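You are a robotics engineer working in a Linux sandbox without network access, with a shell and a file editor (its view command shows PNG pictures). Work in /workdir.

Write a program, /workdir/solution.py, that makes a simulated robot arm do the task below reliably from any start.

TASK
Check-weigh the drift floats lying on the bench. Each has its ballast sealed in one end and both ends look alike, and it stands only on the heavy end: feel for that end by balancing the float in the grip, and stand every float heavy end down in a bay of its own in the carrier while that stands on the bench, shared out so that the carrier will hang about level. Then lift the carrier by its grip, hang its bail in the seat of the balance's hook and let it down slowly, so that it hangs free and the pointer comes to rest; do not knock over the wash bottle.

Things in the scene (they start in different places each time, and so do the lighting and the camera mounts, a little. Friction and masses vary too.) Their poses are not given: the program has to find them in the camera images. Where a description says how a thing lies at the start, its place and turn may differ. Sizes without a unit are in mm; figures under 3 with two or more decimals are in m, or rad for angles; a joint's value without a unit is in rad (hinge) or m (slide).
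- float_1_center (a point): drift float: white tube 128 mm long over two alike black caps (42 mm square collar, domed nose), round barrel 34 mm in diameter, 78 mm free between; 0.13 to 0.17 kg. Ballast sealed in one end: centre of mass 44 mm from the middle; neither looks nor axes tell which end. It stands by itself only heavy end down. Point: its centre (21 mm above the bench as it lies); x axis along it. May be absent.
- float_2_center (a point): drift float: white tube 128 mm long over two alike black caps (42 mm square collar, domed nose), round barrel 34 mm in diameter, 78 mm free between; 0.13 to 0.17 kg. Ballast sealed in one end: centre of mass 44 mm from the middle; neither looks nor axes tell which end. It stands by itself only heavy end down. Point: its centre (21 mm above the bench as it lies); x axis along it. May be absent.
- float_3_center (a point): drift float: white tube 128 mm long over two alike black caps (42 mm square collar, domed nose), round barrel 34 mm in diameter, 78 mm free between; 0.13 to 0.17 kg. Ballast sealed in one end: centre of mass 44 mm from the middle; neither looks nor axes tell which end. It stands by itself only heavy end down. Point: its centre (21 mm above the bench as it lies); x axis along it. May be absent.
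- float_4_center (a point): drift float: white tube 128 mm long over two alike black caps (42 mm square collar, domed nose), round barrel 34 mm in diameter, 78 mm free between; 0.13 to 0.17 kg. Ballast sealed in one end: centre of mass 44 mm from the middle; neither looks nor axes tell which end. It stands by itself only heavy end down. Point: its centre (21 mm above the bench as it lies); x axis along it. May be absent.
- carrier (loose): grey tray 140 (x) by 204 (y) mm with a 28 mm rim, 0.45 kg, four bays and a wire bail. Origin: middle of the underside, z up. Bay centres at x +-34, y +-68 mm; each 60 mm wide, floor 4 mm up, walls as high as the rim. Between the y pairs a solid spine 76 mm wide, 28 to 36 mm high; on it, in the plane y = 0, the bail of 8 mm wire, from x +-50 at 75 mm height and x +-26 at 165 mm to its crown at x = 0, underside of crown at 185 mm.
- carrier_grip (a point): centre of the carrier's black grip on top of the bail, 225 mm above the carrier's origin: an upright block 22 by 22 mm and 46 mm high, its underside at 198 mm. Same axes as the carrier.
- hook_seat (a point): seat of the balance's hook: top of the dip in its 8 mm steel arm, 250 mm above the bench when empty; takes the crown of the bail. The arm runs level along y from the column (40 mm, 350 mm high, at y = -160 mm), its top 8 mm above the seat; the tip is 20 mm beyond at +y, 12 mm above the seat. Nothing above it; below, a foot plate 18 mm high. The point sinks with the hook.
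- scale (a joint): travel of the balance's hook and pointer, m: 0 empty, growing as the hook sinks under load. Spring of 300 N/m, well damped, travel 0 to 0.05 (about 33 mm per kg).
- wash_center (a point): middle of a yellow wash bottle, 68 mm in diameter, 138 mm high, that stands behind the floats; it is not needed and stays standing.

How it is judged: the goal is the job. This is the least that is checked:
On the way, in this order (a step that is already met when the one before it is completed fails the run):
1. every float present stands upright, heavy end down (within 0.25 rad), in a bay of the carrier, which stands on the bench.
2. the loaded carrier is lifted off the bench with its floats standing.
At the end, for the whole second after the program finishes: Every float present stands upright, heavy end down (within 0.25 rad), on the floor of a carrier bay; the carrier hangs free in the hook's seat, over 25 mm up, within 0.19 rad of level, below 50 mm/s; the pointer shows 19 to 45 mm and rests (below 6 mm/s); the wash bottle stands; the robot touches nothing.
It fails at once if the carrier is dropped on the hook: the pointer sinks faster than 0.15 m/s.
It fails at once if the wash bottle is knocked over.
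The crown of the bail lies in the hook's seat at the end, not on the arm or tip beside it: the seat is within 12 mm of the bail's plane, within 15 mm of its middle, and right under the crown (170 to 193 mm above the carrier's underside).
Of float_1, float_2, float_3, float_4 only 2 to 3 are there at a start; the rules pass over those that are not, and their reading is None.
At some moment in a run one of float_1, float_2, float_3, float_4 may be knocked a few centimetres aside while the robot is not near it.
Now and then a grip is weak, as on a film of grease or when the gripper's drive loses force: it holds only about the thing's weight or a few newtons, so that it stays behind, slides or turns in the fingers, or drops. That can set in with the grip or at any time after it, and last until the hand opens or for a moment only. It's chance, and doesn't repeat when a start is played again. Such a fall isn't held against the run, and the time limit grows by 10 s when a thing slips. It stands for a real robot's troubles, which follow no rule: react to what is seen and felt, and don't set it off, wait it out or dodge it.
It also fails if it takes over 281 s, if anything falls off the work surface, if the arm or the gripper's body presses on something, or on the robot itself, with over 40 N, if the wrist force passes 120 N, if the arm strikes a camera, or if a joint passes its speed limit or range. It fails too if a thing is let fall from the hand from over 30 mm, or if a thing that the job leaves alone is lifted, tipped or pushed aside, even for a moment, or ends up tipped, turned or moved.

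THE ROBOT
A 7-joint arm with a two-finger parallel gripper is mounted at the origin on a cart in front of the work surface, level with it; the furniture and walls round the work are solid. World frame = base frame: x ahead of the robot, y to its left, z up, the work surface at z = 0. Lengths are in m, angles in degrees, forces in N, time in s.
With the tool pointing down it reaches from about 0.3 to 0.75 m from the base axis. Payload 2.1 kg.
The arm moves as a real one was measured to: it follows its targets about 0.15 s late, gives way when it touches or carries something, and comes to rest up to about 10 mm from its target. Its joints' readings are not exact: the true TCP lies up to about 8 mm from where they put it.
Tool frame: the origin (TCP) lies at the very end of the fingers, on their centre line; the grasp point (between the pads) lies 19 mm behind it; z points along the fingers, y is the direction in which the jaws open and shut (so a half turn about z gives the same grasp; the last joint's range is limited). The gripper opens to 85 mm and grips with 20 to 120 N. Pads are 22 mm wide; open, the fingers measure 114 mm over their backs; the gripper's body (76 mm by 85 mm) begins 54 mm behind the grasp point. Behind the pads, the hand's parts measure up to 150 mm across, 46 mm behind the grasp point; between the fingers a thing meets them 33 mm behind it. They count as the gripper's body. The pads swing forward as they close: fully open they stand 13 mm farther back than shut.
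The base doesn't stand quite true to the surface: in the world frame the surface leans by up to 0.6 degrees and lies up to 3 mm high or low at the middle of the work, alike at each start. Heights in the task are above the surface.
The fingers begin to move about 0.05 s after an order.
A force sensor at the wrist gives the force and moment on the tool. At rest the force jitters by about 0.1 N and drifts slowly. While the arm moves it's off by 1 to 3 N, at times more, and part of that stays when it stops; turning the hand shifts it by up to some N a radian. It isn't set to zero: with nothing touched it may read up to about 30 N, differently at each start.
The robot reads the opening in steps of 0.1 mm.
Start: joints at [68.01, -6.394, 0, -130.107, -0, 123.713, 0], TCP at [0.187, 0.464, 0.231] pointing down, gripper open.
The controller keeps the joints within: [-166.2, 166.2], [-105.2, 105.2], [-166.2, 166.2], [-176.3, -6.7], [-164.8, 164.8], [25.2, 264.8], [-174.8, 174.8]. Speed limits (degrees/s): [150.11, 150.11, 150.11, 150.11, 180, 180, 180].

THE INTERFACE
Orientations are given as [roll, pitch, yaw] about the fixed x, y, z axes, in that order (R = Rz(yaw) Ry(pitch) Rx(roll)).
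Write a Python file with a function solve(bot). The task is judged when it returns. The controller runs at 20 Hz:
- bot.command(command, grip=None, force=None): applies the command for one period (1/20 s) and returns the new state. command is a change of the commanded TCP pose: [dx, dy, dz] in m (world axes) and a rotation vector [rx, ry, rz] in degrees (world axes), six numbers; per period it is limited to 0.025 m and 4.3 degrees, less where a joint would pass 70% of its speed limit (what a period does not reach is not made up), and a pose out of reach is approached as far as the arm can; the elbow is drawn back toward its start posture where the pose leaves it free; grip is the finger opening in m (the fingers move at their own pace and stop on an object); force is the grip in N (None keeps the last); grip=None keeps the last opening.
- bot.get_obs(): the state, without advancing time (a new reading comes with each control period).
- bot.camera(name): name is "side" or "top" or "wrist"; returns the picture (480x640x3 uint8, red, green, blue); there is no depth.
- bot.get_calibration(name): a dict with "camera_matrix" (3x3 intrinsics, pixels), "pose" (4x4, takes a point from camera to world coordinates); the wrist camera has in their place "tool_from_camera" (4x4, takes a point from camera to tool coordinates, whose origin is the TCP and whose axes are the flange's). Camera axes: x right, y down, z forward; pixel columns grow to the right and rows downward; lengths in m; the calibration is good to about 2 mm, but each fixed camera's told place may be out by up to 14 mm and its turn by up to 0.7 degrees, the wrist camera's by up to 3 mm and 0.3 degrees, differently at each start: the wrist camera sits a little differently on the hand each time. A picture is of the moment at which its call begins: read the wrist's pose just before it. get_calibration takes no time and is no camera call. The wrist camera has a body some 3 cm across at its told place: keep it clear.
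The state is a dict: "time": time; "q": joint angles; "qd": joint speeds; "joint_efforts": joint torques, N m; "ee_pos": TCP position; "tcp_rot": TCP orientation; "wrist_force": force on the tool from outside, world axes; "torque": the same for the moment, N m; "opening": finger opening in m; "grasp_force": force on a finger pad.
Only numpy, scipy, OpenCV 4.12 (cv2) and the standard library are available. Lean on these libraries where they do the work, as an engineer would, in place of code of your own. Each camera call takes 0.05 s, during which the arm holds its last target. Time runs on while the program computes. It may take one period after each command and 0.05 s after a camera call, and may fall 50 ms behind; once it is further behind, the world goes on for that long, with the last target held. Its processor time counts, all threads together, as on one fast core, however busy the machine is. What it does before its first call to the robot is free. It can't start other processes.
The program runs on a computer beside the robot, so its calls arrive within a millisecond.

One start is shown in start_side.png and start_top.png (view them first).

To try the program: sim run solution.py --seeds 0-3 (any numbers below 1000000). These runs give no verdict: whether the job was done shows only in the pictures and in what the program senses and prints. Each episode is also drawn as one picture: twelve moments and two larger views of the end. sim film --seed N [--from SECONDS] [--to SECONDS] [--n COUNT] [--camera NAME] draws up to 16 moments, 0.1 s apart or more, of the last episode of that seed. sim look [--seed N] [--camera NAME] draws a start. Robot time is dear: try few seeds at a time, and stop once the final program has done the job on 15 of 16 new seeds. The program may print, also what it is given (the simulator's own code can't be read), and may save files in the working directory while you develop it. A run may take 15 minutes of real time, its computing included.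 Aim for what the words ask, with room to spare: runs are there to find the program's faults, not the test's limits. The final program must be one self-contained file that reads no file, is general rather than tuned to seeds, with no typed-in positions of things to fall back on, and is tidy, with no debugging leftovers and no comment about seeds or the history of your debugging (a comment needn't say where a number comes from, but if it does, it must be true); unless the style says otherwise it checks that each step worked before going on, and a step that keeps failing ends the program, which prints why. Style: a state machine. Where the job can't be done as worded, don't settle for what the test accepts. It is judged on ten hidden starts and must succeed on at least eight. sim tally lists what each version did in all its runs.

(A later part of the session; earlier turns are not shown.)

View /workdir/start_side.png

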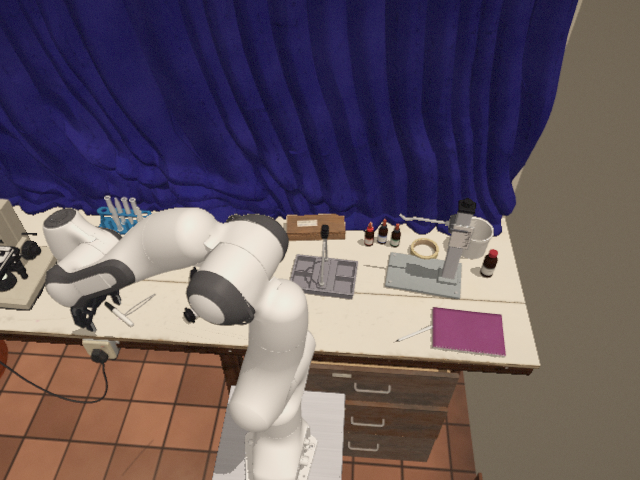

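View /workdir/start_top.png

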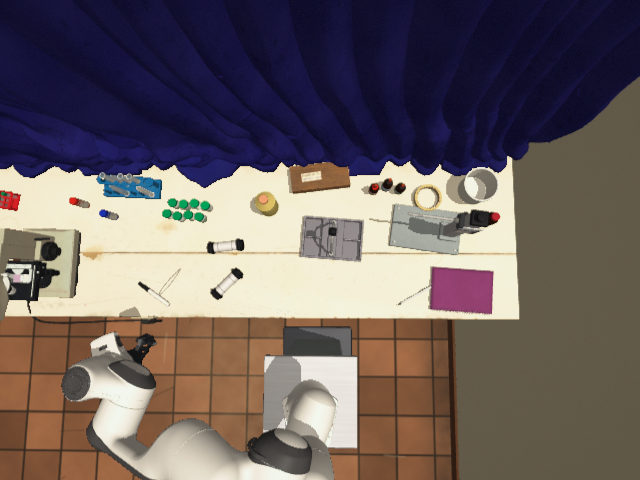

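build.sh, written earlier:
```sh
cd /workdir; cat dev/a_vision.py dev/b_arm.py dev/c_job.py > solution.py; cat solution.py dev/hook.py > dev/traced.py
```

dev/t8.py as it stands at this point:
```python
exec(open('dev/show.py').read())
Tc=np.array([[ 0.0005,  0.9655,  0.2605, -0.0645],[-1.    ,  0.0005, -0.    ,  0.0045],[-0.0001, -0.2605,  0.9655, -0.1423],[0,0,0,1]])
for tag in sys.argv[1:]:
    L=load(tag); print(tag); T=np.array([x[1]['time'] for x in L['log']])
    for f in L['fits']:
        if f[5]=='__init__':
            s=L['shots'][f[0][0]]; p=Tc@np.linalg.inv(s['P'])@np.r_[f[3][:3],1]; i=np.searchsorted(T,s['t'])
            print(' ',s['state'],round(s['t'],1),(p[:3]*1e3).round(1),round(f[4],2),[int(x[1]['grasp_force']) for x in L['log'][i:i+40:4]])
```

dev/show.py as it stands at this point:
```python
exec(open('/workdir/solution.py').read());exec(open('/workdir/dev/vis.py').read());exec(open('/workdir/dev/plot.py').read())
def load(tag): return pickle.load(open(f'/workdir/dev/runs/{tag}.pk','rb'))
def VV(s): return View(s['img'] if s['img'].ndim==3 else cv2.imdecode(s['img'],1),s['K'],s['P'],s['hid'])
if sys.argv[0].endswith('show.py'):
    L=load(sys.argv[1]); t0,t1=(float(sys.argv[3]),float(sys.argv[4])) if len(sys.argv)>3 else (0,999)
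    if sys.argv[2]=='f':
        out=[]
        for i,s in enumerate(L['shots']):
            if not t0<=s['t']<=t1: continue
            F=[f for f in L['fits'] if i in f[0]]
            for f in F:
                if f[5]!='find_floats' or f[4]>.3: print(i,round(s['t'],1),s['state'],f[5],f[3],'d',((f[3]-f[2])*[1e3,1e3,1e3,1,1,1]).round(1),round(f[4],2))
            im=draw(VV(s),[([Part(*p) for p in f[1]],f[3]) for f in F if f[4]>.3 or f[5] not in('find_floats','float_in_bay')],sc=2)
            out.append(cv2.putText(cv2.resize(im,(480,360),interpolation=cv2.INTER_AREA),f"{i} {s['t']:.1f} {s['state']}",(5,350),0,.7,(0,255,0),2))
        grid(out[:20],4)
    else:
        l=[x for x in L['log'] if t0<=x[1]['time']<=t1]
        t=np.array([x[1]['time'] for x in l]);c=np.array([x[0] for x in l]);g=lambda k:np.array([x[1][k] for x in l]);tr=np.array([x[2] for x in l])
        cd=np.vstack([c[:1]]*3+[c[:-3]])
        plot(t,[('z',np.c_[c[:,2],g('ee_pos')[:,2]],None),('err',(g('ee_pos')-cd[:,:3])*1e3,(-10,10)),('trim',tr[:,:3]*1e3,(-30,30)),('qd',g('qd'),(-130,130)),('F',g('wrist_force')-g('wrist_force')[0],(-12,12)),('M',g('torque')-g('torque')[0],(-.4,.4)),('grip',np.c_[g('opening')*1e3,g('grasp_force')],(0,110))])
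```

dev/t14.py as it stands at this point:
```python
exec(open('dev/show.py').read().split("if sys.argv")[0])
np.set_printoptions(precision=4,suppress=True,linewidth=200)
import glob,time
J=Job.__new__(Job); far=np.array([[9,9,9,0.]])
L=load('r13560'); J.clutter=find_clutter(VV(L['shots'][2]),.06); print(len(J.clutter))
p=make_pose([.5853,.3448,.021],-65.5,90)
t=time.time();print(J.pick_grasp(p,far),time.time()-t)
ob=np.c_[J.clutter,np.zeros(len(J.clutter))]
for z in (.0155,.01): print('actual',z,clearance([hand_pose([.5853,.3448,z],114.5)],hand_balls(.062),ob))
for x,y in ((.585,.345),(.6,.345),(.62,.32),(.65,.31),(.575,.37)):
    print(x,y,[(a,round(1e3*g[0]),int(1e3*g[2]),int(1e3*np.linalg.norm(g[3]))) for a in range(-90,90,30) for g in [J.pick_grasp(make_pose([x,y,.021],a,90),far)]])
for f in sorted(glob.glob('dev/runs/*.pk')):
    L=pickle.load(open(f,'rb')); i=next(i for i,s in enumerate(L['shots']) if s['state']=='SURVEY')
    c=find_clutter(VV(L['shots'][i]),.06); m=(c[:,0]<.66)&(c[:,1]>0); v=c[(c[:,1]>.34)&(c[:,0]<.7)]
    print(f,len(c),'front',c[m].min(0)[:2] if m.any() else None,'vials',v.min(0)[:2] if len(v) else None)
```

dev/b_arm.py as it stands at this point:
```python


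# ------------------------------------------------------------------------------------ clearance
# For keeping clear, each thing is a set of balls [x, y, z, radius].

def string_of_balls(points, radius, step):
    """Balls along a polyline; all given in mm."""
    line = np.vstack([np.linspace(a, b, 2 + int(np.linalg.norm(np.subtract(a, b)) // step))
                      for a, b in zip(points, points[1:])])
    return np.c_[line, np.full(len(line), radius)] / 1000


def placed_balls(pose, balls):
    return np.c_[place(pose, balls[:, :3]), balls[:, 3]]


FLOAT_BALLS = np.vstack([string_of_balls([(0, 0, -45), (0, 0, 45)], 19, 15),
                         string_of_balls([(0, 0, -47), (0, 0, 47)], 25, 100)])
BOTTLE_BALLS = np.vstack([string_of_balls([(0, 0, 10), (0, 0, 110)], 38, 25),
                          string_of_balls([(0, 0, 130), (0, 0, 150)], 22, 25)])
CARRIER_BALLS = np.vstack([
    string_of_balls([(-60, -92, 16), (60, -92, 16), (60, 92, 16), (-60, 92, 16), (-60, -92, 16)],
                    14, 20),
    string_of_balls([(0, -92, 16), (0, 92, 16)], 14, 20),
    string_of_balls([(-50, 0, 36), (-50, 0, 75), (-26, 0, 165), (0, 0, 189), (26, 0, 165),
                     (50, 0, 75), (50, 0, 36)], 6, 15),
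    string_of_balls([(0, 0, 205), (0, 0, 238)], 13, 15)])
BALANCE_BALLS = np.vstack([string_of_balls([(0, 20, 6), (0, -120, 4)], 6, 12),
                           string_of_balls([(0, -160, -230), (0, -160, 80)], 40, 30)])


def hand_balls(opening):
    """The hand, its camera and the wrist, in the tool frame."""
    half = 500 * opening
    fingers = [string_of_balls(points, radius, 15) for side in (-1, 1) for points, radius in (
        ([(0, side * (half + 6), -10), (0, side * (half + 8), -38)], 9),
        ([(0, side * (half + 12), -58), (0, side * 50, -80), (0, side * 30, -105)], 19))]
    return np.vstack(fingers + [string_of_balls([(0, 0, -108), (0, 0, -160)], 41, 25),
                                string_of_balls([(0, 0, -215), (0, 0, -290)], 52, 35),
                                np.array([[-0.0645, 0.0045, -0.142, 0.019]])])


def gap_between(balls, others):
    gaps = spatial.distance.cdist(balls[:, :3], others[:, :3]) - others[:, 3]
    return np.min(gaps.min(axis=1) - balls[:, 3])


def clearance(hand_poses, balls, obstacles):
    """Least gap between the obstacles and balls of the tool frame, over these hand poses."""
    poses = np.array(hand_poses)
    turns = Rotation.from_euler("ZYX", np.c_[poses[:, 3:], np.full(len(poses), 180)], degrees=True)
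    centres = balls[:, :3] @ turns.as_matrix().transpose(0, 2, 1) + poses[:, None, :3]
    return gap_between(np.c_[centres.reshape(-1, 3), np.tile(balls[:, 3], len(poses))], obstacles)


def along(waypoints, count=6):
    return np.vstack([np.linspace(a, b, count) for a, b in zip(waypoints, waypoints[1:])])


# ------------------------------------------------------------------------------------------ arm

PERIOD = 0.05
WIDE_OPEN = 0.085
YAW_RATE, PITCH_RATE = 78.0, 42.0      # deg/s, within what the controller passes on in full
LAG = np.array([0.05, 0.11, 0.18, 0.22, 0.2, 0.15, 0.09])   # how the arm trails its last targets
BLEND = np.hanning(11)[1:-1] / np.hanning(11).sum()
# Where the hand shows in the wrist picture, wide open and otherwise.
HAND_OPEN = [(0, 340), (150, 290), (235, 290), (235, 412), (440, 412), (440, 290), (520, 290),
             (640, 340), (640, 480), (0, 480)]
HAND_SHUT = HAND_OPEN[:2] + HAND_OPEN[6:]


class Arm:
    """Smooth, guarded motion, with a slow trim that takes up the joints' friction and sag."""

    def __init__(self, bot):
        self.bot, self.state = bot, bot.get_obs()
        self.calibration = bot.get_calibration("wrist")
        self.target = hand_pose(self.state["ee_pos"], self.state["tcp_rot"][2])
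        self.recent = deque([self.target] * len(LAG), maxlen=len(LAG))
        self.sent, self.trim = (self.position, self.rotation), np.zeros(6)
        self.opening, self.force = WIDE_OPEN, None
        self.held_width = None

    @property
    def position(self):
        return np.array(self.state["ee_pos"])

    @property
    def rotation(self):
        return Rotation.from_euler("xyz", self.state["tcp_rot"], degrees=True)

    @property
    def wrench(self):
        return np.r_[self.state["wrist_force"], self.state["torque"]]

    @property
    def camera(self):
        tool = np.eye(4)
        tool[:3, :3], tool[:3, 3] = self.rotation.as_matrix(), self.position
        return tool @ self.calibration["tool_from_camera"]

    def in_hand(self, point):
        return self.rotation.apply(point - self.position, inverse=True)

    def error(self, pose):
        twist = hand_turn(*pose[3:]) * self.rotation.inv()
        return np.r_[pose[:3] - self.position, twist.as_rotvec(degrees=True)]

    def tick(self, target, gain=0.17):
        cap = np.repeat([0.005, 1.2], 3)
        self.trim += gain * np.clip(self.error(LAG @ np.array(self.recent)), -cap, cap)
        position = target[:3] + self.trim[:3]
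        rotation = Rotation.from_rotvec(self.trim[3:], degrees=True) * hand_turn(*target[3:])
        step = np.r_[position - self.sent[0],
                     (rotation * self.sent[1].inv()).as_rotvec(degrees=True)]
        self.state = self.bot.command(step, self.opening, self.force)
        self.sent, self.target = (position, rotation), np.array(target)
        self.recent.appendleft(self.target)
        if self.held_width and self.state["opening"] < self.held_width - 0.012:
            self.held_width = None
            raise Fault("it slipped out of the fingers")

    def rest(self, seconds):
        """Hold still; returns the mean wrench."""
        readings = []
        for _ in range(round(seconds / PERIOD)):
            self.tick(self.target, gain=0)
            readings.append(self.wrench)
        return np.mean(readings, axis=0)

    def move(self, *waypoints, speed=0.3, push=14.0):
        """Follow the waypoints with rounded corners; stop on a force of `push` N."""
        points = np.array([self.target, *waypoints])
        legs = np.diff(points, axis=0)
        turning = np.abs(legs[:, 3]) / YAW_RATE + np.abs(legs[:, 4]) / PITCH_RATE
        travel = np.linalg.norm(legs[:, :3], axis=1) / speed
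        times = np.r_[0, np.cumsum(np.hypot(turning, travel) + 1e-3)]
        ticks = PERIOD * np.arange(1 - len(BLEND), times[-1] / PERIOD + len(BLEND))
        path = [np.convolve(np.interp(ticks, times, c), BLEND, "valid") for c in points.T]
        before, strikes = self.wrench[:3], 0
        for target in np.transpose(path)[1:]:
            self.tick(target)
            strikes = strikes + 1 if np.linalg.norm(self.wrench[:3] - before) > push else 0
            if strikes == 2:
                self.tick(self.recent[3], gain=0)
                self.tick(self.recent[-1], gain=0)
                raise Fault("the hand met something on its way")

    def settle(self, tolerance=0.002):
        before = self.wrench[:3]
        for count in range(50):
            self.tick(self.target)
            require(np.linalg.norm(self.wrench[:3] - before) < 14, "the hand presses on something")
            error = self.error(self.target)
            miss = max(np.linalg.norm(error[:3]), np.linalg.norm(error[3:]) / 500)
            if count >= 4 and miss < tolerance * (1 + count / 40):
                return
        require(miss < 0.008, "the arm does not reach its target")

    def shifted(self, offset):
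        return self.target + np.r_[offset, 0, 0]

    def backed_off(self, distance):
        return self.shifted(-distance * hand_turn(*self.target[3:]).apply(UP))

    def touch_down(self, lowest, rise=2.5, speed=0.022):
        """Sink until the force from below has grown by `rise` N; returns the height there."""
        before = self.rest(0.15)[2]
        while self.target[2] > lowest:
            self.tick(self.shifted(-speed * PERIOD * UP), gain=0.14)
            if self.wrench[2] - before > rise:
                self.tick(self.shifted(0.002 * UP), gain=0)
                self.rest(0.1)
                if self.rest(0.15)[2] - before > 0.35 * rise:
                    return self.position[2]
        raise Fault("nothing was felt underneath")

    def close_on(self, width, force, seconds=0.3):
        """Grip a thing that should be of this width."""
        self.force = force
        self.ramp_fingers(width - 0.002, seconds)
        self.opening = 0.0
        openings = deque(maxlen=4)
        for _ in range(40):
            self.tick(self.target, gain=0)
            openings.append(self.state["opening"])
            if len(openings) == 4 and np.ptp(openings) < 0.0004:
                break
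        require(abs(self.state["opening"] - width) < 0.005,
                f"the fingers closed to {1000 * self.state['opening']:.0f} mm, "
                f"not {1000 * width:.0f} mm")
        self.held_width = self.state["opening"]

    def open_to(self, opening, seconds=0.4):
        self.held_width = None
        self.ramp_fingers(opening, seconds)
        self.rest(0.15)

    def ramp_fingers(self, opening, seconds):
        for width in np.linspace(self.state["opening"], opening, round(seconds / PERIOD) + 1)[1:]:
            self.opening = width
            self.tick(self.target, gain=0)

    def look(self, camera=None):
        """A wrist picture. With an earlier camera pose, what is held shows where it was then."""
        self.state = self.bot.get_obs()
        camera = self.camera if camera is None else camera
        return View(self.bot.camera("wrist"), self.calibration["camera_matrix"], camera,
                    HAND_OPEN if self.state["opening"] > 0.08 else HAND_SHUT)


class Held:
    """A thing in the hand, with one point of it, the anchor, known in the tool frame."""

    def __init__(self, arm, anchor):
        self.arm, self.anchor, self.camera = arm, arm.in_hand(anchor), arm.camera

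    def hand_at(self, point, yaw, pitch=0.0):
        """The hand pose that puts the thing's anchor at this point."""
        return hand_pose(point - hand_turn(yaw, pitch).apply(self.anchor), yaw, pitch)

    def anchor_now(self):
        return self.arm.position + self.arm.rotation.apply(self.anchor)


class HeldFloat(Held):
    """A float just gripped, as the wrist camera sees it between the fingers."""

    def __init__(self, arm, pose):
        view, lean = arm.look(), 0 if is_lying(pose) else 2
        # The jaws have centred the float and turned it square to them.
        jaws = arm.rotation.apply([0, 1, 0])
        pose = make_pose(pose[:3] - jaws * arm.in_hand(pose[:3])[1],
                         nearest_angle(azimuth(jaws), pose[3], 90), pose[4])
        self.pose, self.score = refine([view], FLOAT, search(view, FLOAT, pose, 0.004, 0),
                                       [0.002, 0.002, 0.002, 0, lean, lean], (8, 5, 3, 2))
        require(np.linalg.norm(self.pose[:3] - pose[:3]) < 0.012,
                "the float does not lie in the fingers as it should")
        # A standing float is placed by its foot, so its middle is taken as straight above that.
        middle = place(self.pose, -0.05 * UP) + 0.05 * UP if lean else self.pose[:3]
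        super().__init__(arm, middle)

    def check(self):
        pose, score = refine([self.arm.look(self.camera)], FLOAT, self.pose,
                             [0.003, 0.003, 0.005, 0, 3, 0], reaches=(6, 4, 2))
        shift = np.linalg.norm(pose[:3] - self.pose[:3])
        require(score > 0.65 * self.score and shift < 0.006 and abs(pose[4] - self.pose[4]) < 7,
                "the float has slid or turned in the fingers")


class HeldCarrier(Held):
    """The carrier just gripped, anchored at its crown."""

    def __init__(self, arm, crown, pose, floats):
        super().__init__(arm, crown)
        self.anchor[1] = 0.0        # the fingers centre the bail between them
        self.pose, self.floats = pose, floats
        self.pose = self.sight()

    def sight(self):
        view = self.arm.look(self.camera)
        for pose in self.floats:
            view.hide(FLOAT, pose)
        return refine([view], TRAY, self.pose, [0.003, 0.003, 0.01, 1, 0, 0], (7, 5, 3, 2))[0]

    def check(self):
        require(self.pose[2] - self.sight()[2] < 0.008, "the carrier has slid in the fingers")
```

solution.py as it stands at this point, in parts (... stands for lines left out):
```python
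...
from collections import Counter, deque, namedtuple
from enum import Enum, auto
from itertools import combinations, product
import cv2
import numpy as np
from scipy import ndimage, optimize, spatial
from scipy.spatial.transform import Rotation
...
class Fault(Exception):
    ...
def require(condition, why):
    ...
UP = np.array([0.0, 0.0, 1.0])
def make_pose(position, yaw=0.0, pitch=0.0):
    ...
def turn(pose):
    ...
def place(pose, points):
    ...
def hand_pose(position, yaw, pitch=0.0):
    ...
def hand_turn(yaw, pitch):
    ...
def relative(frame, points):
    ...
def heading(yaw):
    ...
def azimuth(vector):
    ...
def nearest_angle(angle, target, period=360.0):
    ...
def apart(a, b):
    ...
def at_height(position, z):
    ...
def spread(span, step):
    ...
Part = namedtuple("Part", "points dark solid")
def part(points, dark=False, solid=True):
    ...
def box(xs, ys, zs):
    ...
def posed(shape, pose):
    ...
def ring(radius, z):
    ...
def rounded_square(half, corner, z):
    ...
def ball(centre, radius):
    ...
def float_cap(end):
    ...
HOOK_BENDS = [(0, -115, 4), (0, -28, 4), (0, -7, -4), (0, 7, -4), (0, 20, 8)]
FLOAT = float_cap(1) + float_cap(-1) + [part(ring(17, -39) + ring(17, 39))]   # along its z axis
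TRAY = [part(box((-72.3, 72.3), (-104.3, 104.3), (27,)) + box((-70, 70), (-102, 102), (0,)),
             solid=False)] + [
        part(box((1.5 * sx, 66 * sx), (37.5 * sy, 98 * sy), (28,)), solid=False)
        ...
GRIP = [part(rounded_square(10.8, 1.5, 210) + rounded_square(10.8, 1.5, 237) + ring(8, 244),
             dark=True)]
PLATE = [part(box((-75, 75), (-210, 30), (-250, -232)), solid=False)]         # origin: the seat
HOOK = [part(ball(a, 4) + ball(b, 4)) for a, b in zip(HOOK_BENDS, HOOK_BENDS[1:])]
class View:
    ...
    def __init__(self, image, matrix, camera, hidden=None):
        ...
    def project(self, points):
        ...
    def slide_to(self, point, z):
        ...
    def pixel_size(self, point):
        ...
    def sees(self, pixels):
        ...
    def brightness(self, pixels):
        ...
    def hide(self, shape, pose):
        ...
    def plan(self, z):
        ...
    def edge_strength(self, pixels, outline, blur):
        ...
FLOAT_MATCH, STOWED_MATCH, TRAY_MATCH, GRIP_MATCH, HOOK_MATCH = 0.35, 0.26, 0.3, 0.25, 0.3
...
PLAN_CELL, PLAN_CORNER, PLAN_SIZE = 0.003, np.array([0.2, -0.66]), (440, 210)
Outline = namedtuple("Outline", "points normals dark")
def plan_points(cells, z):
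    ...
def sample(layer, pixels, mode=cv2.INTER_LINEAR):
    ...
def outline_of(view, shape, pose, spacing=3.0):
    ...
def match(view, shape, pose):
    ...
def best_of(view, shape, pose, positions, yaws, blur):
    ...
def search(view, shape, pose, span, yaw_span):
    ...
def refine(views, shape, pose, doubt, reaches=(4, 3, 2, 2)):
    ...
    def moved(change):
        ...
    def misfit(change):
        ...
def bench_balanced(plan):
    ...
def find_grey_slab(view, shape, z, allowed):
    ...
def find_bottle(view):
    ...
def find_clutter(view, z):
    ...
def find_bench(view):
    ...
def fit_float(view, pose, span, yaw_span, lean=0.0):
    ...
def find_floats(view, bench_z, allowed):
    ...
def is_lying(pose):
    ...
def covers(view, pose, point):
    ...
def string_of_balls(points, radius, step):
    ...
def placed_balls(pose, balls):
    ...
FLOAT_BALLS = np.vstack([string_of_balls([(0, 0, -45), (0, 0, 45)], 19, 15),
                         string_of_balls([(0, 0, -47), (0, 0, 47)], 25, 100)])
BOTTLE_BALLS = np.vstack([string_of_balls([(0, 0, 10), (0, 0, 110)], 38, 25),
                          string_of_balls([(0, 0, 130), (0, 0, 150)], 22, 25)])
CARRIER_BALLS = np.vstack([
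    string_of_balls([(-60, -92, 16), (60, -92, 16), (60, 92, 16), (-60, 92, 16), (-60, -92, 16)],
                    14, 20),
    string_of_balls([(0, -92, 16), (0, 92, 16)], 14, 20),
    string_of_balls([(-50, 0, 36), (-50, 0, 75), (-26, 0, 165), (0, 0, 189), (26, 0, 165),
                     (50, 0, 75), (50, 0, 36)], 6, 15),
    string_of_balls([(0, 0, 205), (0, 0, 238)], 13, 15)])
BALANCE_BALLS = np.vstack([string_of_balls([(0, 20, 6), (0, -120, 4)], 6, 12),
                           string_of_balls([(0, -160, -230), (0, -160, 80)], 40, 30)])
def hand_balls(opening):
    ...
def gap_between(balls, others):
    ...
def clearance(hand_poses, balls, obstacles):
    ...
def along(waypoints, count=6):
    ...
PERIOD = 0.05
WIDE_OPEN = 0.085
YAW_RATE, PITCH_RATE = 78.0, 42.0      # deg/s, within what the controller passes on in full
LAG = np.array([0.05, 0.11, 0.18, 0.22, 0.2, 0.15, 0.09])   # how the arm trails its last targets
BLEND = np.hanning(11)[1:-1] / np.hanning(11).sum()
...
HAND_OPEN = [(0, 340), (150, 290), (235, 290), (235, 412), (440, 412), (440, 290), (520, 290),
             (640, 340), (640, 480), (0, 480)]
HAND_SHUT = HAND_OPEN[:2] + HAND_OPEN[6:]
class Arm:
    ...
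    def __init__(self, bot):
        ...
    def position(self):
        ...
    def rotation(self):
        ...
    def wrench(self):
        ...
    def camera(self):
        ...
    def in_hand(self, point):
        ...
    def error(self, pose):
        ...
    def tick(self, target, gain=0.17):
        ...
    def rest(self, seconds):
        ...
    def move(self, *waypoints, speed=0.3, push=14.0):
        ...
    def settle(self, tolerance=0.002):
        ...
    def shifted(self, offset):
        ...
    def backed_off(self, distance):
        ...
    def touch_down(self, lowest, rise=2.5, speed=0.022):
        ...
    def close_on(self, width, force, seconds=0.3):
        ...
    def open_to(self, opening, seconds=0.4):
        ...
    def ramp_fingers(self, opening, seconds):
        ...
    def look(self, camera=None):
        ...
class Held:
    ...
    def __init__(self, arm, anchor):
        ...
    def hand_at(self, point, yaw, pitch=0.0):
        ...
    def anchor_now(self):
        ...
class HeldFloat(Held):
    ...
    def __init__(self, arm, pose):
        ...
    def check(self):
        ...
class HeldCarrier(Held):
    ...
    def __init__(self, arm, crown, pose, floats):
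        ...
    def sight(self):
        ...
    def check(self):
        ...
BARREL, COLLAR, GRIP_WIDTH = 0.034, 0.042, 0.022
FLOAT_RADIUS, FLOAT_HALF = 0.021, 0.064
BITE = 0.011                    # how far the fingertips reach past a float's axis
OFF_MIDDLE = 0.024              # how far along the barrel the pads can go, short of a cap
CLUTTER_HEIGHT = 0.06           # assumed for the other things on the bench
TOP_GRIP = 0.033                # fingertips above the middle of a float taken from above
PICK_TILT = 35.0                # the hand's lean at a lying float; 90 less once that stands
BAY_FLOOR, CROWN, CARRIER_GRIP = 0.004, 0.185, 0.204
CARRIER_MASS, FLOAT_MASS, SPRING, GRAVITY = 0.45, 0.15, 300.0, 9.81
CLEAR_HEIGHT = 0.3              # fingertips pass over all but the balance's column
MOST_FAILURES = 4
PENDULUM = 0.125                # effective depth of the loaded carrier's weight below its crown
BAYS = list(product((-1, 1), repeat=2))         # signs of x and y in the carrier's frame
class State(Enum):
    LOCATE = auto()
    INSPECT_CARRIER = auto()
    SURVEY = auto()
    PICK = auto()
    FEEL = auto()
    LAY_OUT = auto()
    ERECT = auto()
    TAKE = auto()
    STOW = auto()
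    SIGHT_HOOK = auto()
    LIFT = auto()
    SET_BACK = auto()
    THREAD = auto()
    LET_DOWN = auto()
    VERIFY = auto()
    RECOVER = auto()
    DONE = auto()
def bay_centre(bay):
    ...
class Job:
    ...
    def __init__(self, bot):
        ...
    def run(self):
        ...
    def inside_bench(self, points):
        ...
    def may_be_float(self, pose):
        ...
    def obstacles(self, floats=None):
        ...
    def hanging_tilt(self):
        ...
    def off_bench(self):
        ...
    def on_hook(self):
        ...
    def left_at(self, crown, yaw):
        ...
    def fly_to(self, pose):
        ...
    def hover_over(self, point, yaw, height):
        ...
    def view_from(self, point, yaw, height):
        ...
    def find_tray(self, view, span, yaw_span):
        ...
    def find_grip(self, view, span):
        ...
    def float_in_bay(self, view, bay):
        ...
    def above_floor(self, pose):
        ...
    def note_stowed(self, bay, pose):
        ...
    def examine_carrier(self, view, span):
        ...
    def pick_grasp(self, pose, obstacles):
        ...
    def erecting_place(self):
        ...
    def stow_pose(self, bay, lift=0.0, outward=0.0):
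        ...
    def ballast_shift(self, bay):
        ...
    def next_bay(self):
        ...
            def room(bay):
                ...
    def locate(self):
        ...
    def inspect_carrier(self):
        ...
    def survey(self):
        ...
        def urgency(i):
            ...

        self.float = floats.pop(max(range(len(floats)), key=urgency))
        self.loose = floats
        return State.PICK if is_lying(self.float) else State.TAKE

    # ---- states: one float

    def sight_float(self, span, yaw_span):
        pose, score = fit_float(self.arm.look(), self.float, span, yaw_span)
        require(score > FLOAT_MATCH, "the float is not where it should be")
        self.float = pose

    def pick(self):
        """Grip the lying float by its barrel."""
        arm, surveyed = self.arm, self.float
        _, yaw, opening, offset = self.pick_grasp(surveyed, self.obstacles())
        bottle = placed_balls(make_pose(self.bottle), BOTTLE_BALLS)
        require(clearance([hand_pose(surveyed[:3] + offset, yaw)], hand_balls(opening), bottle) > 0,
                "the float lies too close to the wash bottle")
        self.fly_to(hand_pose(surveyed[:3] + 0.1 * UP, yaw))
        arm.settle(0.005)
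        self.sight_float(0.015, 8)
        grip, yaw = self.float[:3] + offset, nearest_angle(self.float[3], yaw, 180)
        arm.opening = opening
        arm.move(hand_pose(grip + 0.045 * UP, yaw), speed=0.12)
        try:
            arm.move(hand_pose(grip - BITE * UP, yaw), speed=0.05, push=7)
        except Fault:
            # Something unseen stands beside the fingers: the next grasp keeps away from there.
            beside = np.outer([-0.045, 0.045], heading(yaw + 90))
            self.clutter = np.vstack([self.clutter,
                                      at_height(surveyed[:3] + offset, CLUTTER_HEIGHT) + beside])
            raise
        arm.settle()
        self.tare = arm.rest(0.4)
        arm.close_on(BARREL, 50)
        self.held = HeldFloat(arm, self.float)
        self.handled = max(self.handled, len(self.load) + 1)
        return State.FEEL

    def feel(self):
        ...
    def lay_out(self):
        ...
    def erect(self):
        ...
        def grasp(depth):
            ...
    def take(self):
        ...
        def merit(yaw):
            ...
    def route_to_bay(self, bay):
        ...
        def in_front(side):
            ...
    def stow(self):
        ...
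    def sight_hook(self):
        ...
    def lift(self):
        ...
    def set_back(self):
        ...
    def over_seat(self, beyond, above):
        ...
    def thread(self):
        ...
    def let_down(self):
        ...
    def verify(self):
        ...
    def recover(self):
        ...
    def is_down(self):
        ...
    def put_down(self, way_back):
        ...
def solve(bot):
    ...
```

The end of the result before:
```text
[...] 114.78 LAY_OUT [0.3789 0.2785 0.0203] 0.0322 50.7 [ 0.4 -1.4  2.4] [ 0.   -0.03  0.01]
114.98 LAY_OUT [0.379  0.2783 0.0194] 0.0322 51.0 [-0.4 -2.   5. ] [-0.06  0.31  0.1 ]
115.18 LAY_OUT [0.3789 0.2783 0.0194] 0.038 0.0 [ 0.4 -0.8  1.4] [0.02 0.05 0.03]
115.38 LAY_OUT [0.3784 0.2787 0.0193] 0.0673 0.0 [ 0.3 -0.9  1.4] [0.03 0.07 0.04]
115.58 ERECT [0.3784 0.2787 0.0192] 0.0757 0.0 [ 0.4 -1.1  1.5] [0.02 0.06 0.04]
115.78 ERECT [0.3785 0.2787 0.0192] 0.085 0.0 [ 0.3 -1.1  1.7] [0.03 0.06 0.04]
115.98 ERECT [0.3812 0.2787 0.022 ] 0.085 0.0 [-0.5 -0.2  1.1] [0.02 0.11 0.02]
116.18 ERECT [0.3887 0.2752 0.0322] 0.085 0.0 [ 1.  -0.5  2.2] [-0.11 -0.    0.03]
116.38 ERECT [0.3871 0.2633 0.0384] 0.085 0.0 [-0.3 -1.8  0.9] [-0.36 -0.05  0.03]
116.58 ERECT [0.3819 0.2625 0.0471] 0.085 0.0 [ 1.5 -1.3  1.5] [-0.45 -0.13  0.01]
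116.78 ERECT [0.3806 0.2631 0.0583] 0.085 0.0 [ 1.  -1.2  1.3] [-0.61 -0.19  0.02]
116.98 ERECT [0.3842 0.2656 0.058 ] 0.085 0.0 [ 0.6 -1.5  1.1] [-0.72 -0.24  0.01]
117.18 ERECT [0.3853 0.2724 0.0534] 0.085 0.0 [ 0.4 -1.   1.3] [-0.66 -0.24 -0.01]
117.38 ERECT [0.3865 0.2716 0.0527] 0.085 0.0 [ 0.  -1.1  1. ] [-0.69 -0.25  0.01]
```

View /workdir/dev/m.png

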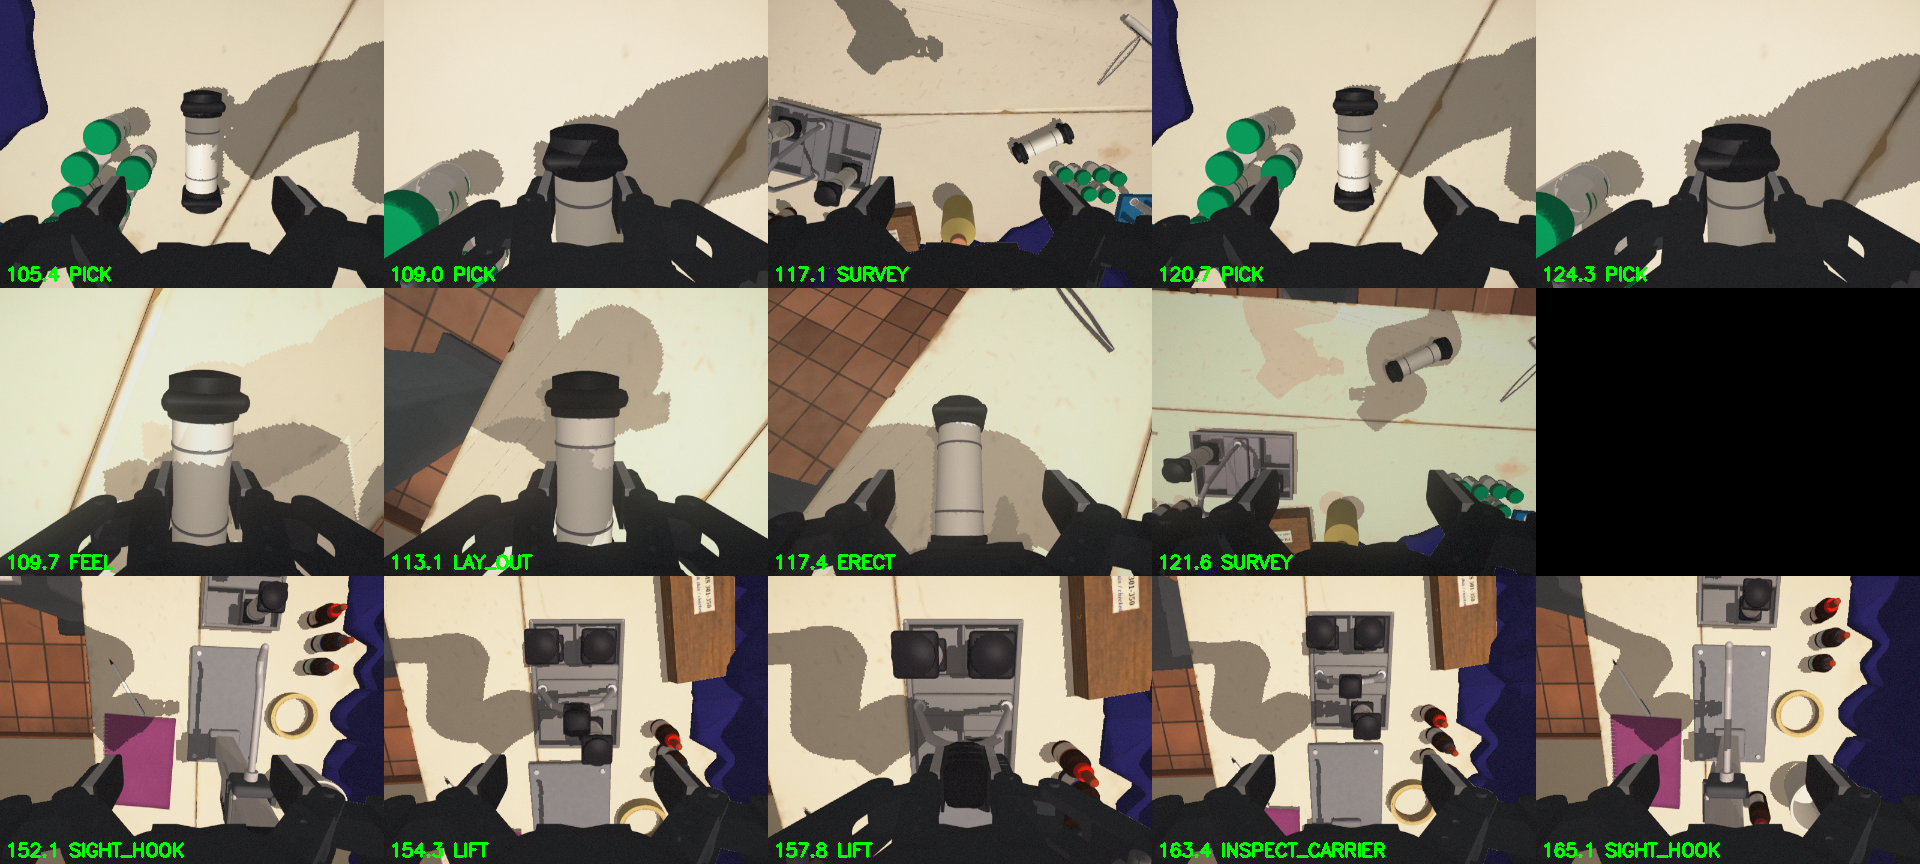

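```bash
cd /workdir && python3 dev/show.py r80219 f 117 118; python3 - <<'E'
exec(open('dev/show.py').read().split("if sys.argv")[0])
np.set_printoptions(precision=4,suppress=True,linewidth=200)
import glob
for fn in sorted(glob.glob('dev/runs/*.pk')):
    L=pickle.load(open(fn,'rb')); r=[]
    for f in L['fits']:
        s=L['shots'][f[0][0]]
        if s['state'] in('ERECT','PICK','TAKE') and f[5] in('fit_float','sight_float'):
            v=VV(s); pose=f[3]; o=outline_of(v,FLOAT,pose)
            px=v.project(place(pose,o.points[o.dark])); n=o.normals[o.dark]
            ins=v.brightness(px-0.008/v.pixel_size(pose[:3])*n); c=np.mean(ins<.8*v.brightness(px+3*n))
            r.append(f"{s['state'][0]}{f[4]:.2f}/{c:.2f}")
    print(fn[-9:],*r)
E
```

View /workdir/dev/m.png

```text
35 117.4 ERECT fit_float [  0.3805   0.2688   0.0351 -62.5269  90.       0.    ] d [-0.3 -0.4  6.3 -0.5  0.   0. ] 0.33
r06810.pk P0.68/0.95 E0.66/0.91 T0.74/1.00 P0.67/0.97 E0.74/0.89 T0.77/1.00
r13560.pk P0.62/0.94 E0.62/0.87 T0.71/0.92 P0.66/0.94 E0.64/0.87 T0.68/0.92 P0.66/0.93 P0.65/0.92 E0.61/0.85 T0.71/0.92
r20078.pk P0.48/0.94 E0.57/0.88 T0.60/0.87 P0.48/0.93 E0.57/0.88 T0.59/0.93
r31194.pk P0.58/0.96 E0.59/0.91 T0.56/0.99 P0.59/0.94 E0.56/0.87 T0.52/0.98 P0.57/0.93 E0.61/0.91 T0.61/0.99
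r32760.pk P0.69/0.95 E0.72/0.88 T0.68/1.00 P0.68/0.94 E0.70/0.91 T0.66/0.99
r34911.pk P0.73/0.94 E0.73/1.00 T0.73/1.00 P0.69/0.97 E0.68/0.96 T0.75/1.00 P0.69/0.98 E0.73/1.00 T0.76/1.00
r41474.pk P0.63/0.94 E0.60/0.90 T0.56/0.98 P0.64/0.93 E0.64/0.94 T0.61/0.99 P0.62/0.95 E0.67/0.95 T0.61/1.00
r54821.pk P0.57/0.98 E0.74/0.88 T0.73/0.88 P0.62/0.95 E0.72/0.94 T0.71/0.89 P0.57/0.97 E0.76/0.88 T0.70/0.88
r68605.pk P0.74/0.94 E0.77/0.88 T0.71/0.97 P0.73/0.98 E0.76/0.93 T0.69/0.99
r70706.pk P0.62/0.95 E0.61/0.92 T0.65/1.00 T0.65/1.00 P0.63/0.94 E0.63/0.92 T0.64/0.99
r73497.pk P0.67/0.95 E0.66/0.89 T0.62/0.96 P0.67/0.94 P0.67/0.93 E0.69/0.93 T0.69/1.00 P0.68/0.93 E0.69/0.89 T0.68/1.00
r75222.pk P0.64/0.98 E0.70/0.93 T0.57/1.00 P0.65/0.99 E0.69/0.88 T0.67/1.00
r80219.pk P0.63/0.97 E0.67/1.00 T0.65/1.00 P0.62/0.98 E0.67/1.00 T0.68/1.00 P0.63/0.94 E0.33/0.98 P0.64/0.94 E0.67/0.99 T0.68/1.00
r81131.pk P0.58/0.93 E0.56/0.90 T0.73/0.97 P0.59/0.93 E0.58/0.89 T0.72/0.90
r82444.pk P0.65/0.97 E0.65/0.94 T0.61/0.90 P0.65/0.95 E0.63/0.88 T0.71/1.00 P0.65/0.95 E0.64/0.92 T0.64/0.94
r88856.pk P0.70/0.96 E0.69/0.93 T0.73/1.00 P0.70/0.94 E0.74/0.96 T0.75/1.00
r90107.pk P0.51/0.95 E0.47/0.88 T0.65/0.92 P0.48/0.95 E0.50/0.88 T0.65/0.92 P0.51/0.96 E0.51/0.87 T0.60/0.88
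r99922.pk P0.64/0.95 E0.66/0.92 T0.76/0.97 P0.64/0.97 E0.66/0.90 T0.76/0.97 P0.64/0.96 E0.65/0.91 T0.76/0.97
```

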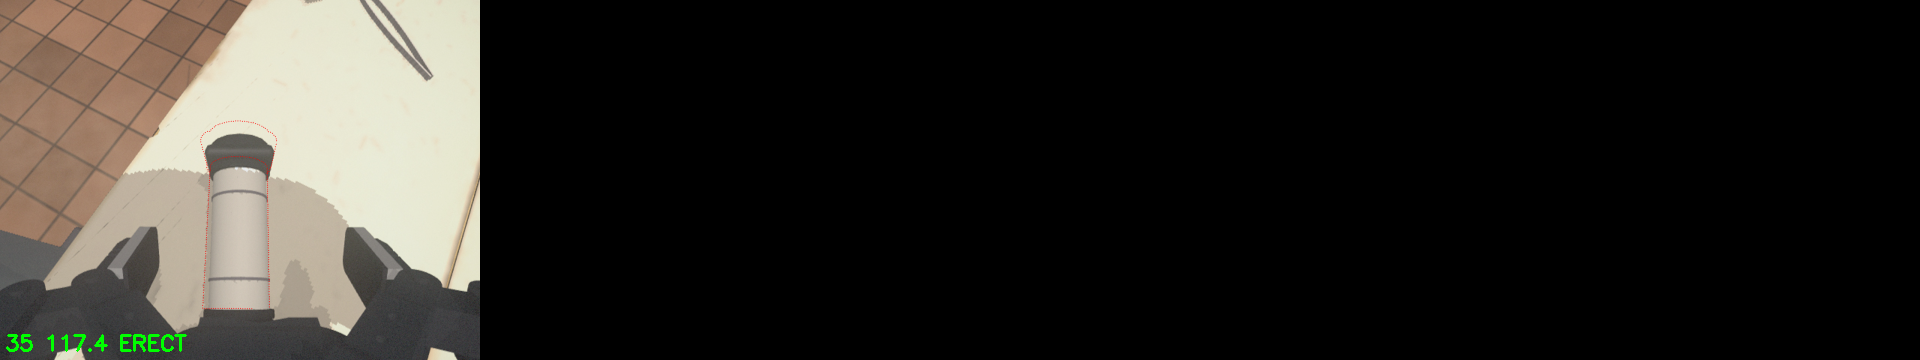

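```bash
cd /workdir && python3 dev/show.py r80219 f 101 116 | grep -v SURVEY; python3 - <<'E'
exec(open('dev/show.py').read().split("if sys.argv")[0])
np.set_printoptions(precision=4,suppress=True,linewidth=200)
L=load('r80219'); l=[x for x in L['log'] if 113.5<x[1]['time']<115.4]
for x in l: print(round(x[1]['time'],2),x[0][:3],np.array(x[1]['ee_pos']),round(x[1]['opening'],4),(np.array(x[1]['wrist_force'])-l[0][1]['wrist_force']).round(1),(np.array(x[1]['torque'])-l[0][1]['torque']).round(2))
E
```

View /workdir/dev/m.png

```text
31 104.3 PICK fit_float [  0.4354   0.3735   0.0233 -65.4318  90.       0.    ] d [ 0.4 -0.7  3.   0.3  0.   0. ] 0.63
32 108.0 PICK __init__ [  0.4353   0.3754   0.0229 -65.3907  90.       0.    ] d [-0.2 -0.1 -0.4  0.   0.   0. ] 0.6
33 109.7 FEEL check [  0.4353   0.3754   0.0221 -65.3907  89.8434   0.    ] d [-0.1 -0.  -0.9  0.  -0.2  0. ] 0.6
34 113.1 LAY_OUT check [  0.4362   0.3763   0.0208 -65.3907  96.5512   0.    ] d [ 0.9  0.9 -2.1  0.   6.6  0. ] 0.6
113.53 [0.3781 0.2774 0.058 ] [0.376  0.2767 0.0728] 0.0322 [0. 0. 0.] [0. 0. 0.]
113.58 [0.3781 0.2774 0.054 ] [0.3753 0.2761 0.0712] 0.0322 [-0.5 -0.2  0.3] [-0.    0.02 -0.  ]
113.63 [0.3781 0.2774 0.05  ] [0.3747 0.2755 0.0687] 0.0322 [-0.1 -0.3  0.7] [-0.02  0.02 -0.  ]
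113.68 [0.3781 0.2774 0.046 ] [0.3742 0.275  0.0653] 0.0322 [ 0.  -0.4  0.6] [-0.03  0.02  0.  ]
113.73 [0.3781 0.2774 0.042 ] [0.3739 0.2748 0.061 ] 0.0322 [-0.3 -0.2  0.1] [-0.04  0.03  0.01]
113.78 [0.3781 0.2774 0.0382] [0.3737 0.2749 0.0562] 0.0322 [ 0.3 -0.1  0.2] [ 0.01 -0.01  0.  ]
113.83 [0.3781 0.2774 0.0347] [0.3735 0.275  0.0508] 0.0322 [-0.2  0.3 -0.3] [ 0.01 -0.    0.01]
113.88 [0.3781 0.2774 0.0317] [0.3734 0.2751 0.0452] 0.0322 [-0.3 -0.3 -0.4] [0.01 0.02 0.  ]
113.93 [0.3781 0.2774 0.0295] [0.3734 0.2752 0.0399] 0.0322 [-0.4 -0.3 -1. ] [-0.01  0.05 -0.01]
113.98 [0.3781 0.2774 0.0281] [0.3739 0.2753 0.035 ] 0.0322 [-0.8 -0.6 -1. ] [-0.01  0.04 -0.  ]
114.03 [0.3781 0.2774 0.0273] [0.3748 0.2757 0.0309] 0.0322 [-1.  -0.6 -0.9] [-0.02  0.03  0.  ]
114.08 [0.3781 0.2774 0.027 ] [0.3761 0.2762 0.0278] 0.0322 [-1.3  0.1 -1.1] [-0.    0.02 -0.01]
114.13 [0.3781 0.2774 0.027 ] [0.3775 0.2769 0.0257] 0.0322 [-0.6  0.1 -0.6] [ 0. -0. -0.]
114.18 [0.3781 0.2774 0.027 ] [0.3789 0.2776 0.0247] 0.0322 [-0.5 -0.3 -0.6] [-0.01  0.02  0.02]
114.23 [0.3781 0.2774 0.027 ] [0.3803 0.2784 0.0245] 0.0322 [-0.6 -0.2 -0.5] [ 0.02 -0.03 -0.  ]
114.28 [0.3781 0.2774 0.027 ] [0.3815 0.2791 0.025 ] 0.0322 [-0.3  0.2 -0.4] [ 0.01 -0.02 -0.01]
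114.33 [0.3781 0.2774 0.0259] [0.3823 0.2796 0.0255] 0.0322 [-0.1  0.  -0.2] [ 0.   -0.02 -0.  ]
114.38 [0.3781 0.2774 0.0248] [0.3825 0.28   0.0257] 0.0322 [-0.1  0.4 -0.1] [ 0.01 -0.02  0.  ]
114.43 [0.3781 0.2774 0.0237] [0.3824 0.2801 0.0256] 0.0322 [-0.4 -0.  -0.1] [-0.02  0.04 -0.01]
114.48 [0.3781 0.2774 0.0226] [0.3822 0.2802 0.0255] 0.0322 [-0.4  0.1  0. ] [-0.01  0.02 -0.  ]
114.53 [0.3781 0.2774 0.0215] [0.382  0.2803 0.0253] 0.0322 [-0.3  0.1  0.1] [0.01 0.01 0.  ]
114.58 [0.3781 0.2774 0.0204] [0.3816 0.2802 0.0247] 0.0322 [-0.2 -0.1  0.1] [ 0.01  0.01 -0.01]
114.63 [0.3781 0.2774 0.0193] [0.3811 0.28   0.0239] 0.0322 [-0.4 -0.  -0.1] [ 0.02 -0.   -0.01]
114.68 [0.3781 0.2774 0.0182] [0.3804 0.2796 0.0228] 0.0322 [-0.4 -0.5  0.1] [ 0.01 -0.01 -0.01]
114.73 [0.3781 0.2774 0.0171] [0.3796 0.2791 0.0215] 0.0322 [-0.5 -0.3 -0. ] [ 0.01 -0.01  0.  ]
114.78 [0.3781 0.2774 0.016 ] [0.3789 0.2785 0.0203] 0.0322 [-0.2 -0.5  2.2] [ 0.04 -0.06 -0.03]
114.83 [0.3781 0.2774 0.018 ] [0.379  0.2783 0.0196] 0.0322 [-1.1 -0.8  4.3] [0.05 0.23 0.04]
114.88 [0.3781 0.2774 0.018 ] [0.379  0.2782 0.0195] 0.0322 [-1.2 -0.8  4.9] [0.02 0.32 0.05]
114.93 [0.3781 0.2774 0.018 ] [0.379  0.2783 0.0195] 0.0322 [-1.  -1.   4.8] [-0.04  0.28  0.06]
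114.98 [0.3781 0.2774 0.018 ] [0.379  0.2783 0.0194] 0.0322 [-0.9 -1.1  4.9] [-0.03  0.28  0.05]
115.03 [0.3781 0.2774 0.018 ] [0.379  0.2783 0.0195] 0.0322 [-0.9 -1.1  4.9] [-0.05  0.28  0.05]
115.08 [0.3781 0.2774 0.018 ] [0.379  0.2783 0.0194] 0.0322 [-0.9 -1.   5.1] [-0.05  0.27  0.05]
115.13 [0.3781 0.2774 0.018 ] [0.379  0.2783 0.0194] 0.0322 [-0.9 -1.   5. ] [-0.07  0.27  0.05]
115.18 [0.3781 0.2774 0.018 ] [0.3789 0.2783 0.0194] 0.038 [-0.2  0.1  1.3] [ 0.06  0.02 -0.01]
115.23 [0.3781 0.2774 0.018 ] [0.3787 0.2784 0.0193] 0.0455 [-0.2  0.   1.5] [ 0.06  0.04 -0.  ]
115.28 [0.3781 0.2774 0.018 ] [0.3786 0.2786 0.0193] 0.0528 [-0.4 -0.1  1.3] [ 0.05  0.03 -0.  ]
115.33 [0.3781 0.2774 0.018 ] [0.3785 0.2787 0.0193] 0.0602 [-0.2  0.   1.3] [ 0.06  0.04 -0.01]
115.38 [0.3781 0.2774 0.018 ] [0.3784 0.2787 0.0193] 0.0673 [-0.3 -0.   1.3] [ 0.07  0.04 -0.  ]
```

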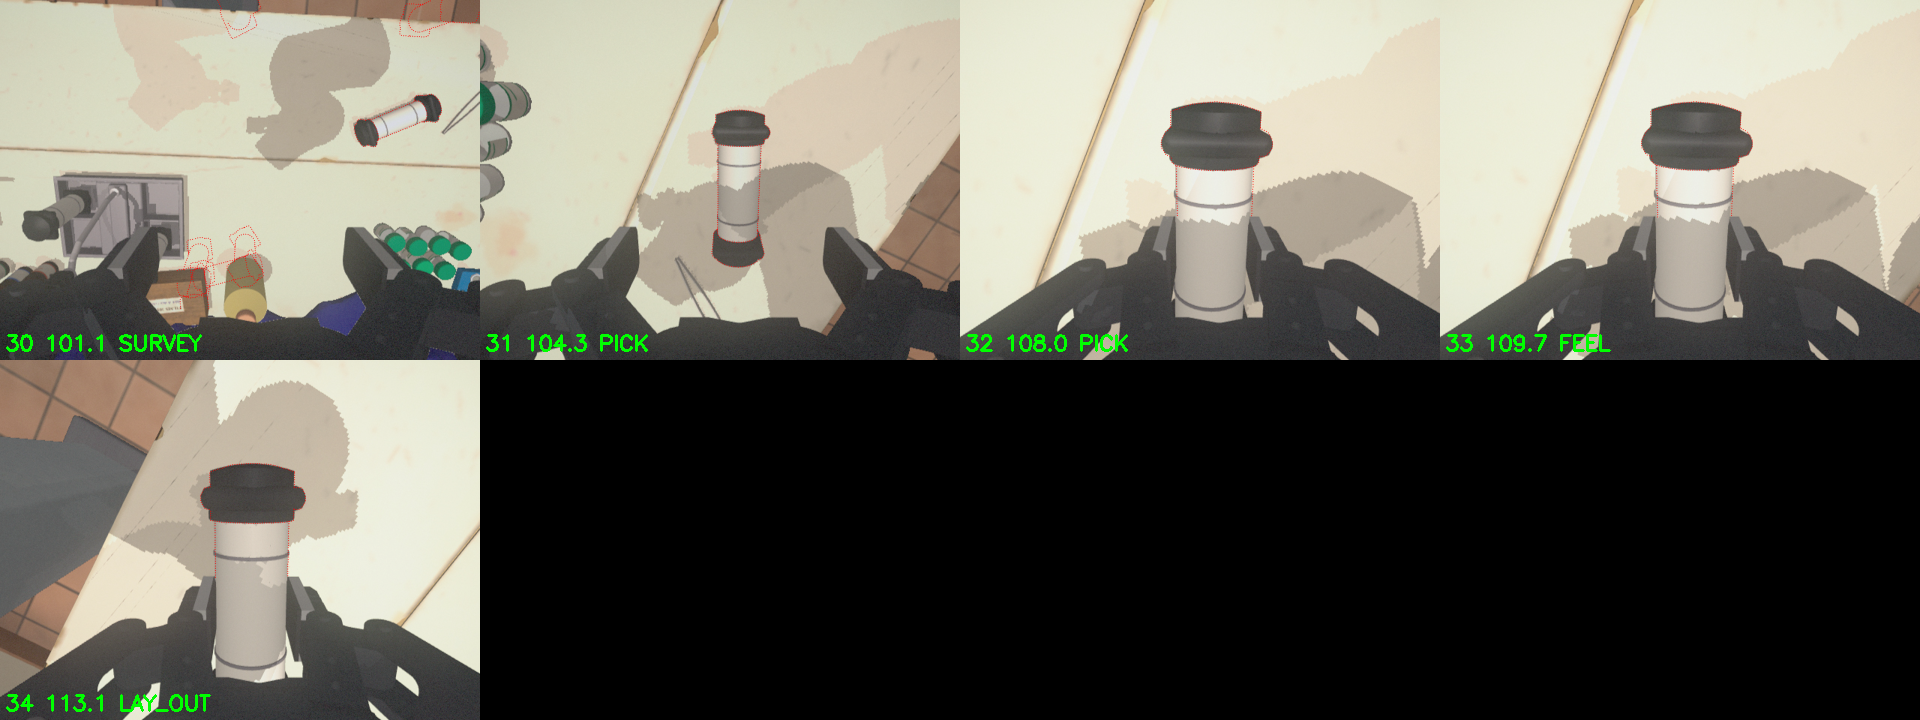

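```bash
cd /workdir && python3 - <<'E'
exec(open('dev/show.py').read().split("if sys.argv")[0])
import glob
for fn in sorted(glob.glob('dev/runs/*.pk')):
    L=pickle.load(open(fn,'rb'))
    print(fn[-9:],*[f"{L['shots'][f[0][0]]['state'][0]}{f[3][4]-f[2][4]:.1f}" for f in L['fits'] if f[5]=='check'])
exec(open('dev/ed.py').read())
edit('dev/b_arm.py',("abs(pose[4] - self.pose[4]) < 7","abs(pose[4] - self.pose[4]) < 5"))
E
sh dev/build.sh; (cat dev/traced.py; echo; echo "def find_clutter(v,z): return np.zeros((0,3))") > dev/blind.py; sim run dev/blind.py --seeds 102
```

```text
r06810.pk F-1.6 L-0.2 E-0.1 S0.0 F3.5 L3.5 E0.8 S-0.1
r13560.pk F-1.1 L-1.4 E0.1 S-0.0 F-1.1 L-1.2 E0.1 S-0.0 F-0.1 L-0.1 E0.2 S-0.1
r20078.pk F1.5 L1.4 E1.0 F1.0 L0.9 E1.1
r31194.pk F0.8 L-0.7 E0.7 F-1.6 L-0.8 E1.3 F-0.7 L-0.5 E0.6
r32760.pk F-1.5 L-1.4 E0.9 S0.0 F-0.5 L-0.7 E0.0 S0.0
r34911.pk F0.0 L0.1 E1.2 S0.0 F-1.6 L-1.8 E-0.2 S0.0 F-1.3 L-1.1 E0.4 S0.1
r41474.pk F-2.0 L-1.8 E0.2 F3.3 L3.3 E0.8 F-1.6 L-1.6 E0.7
r54821.pk F-0.2 L-0.6 E0.7 S0.0 F-4.0 L-4.0 E0.1 S-0.0 F-1.2 L-1.6 E0.9 S0.0
r68605.pk F-0.2 L-0.0 E0.7 S-0.0 F-1.7 L-1.7 E-0.0 S-0.0
r70706.pk F-1.2 L-1.6 E0.1 S-0.8 S0.7 F-0.4 L-0.3 E0.6 S-0.0
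r73497.pk F3.8 L4.6 E3.5 F0.4 F-0.5 L-0.7 E0.3 F-0.8 L-2.3 E1.8
r75222.pk F-1.2 L-1.2 E-0.1 S0.0 F-0.3 L-0.6 E1.0 S-0.0
r80219.pk F-0.4 L-0.8 E0.8 S-0.1 F-0.8 L-0.7 E0.7 S-0.0 F-0.2 L6.6 F-0.3 L-0.5 E0.8 S-0.5
r81131.pk F1.1 L0.7 E1.0 F1.0 L0.9 E0.5
r82444.pk F-1.3 L-0.9 E-3.7 F-0.5 L-0.3 E1.5 F-0.2 L-0.4 E1.3
r88856.pk F-1.5 L-1.7 E-0.2 S-0.1 F-0.8 L-0.8 E0.7 S0.1
r90107.pk F-0.9 L-1.1 E0.8 F-0.6 L-0.5 E0.9 F0.1 L-0.4 E0.8
r99922.pk F-1.1 L-0.4 E0.2 S0.0 F-1.4 L-1.4 E0.2 S-0.0 F-0.0 L-0.1 E0.1 S-0.0
seed 102: ran (203.72 s, 4.38 s of it while the program computed)
  peaks (forces smoothed over 0.04 s; joint_speed as a share of its limit): {'wrist_N': 12.37, 'joint_speed': 0.53}
  printed:
      grasp [  0.6248   0.0892   0.0232 -30.3457] 23 0.062 0
      feel 0.056 -1.48 -3
      grasp [0.495  0.1369 0.0209 7.7814] 91 0.062 0
      feel 0.048 -1.59 -3
      grasp [  0.5848   0.3421   0.0206 -65.3949] 110 0.062 0
    107.5 s: PICK failed: the hand met something on its way
      grasp [  0.5848   0.3427   0.021  -65.3185] 7 0.062 24
    118.2 s: PICK failed: the hand met something on its way
      grasp [  0.5847   0.3427   0.0209 -65.3269] 6 0.062 24
      feel 0.061 -1.3 25
    Done: 3 floats leaning at most 8.3 deg, carrier 4.5 deg off level, crown 1 mm across and -0 mm along from the seat, hook sunk by 30 mm under 8.7 N.
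    r13560 wall 366 pics 57 LOCAT:0 INSPE:0 SURVE:4 PICK:8 FEEL:14 LAY_O:16 ERECT:21 TAKE:34 STOW:37 SURVE:55 PICK:57 FEEL:64 LAY_O:65 ERECT:70 TAKE:82 STOW:86 SURVE:99 PICK:101 RECOV:107 SURVE:109 PICK:112 RECOV:118 SURVE:120 PICK:123 FEEL:130 LAY_O:132 ERECT:138 TAKE:151 STOW:154 SURVE:168 INSPE:170 SIGHT:173 LIFT:176 THREA:184 LET_D:189 VERIF:198
seed 102 drawn, picture: /workdir/pics/film_68_102.png
1 run
```

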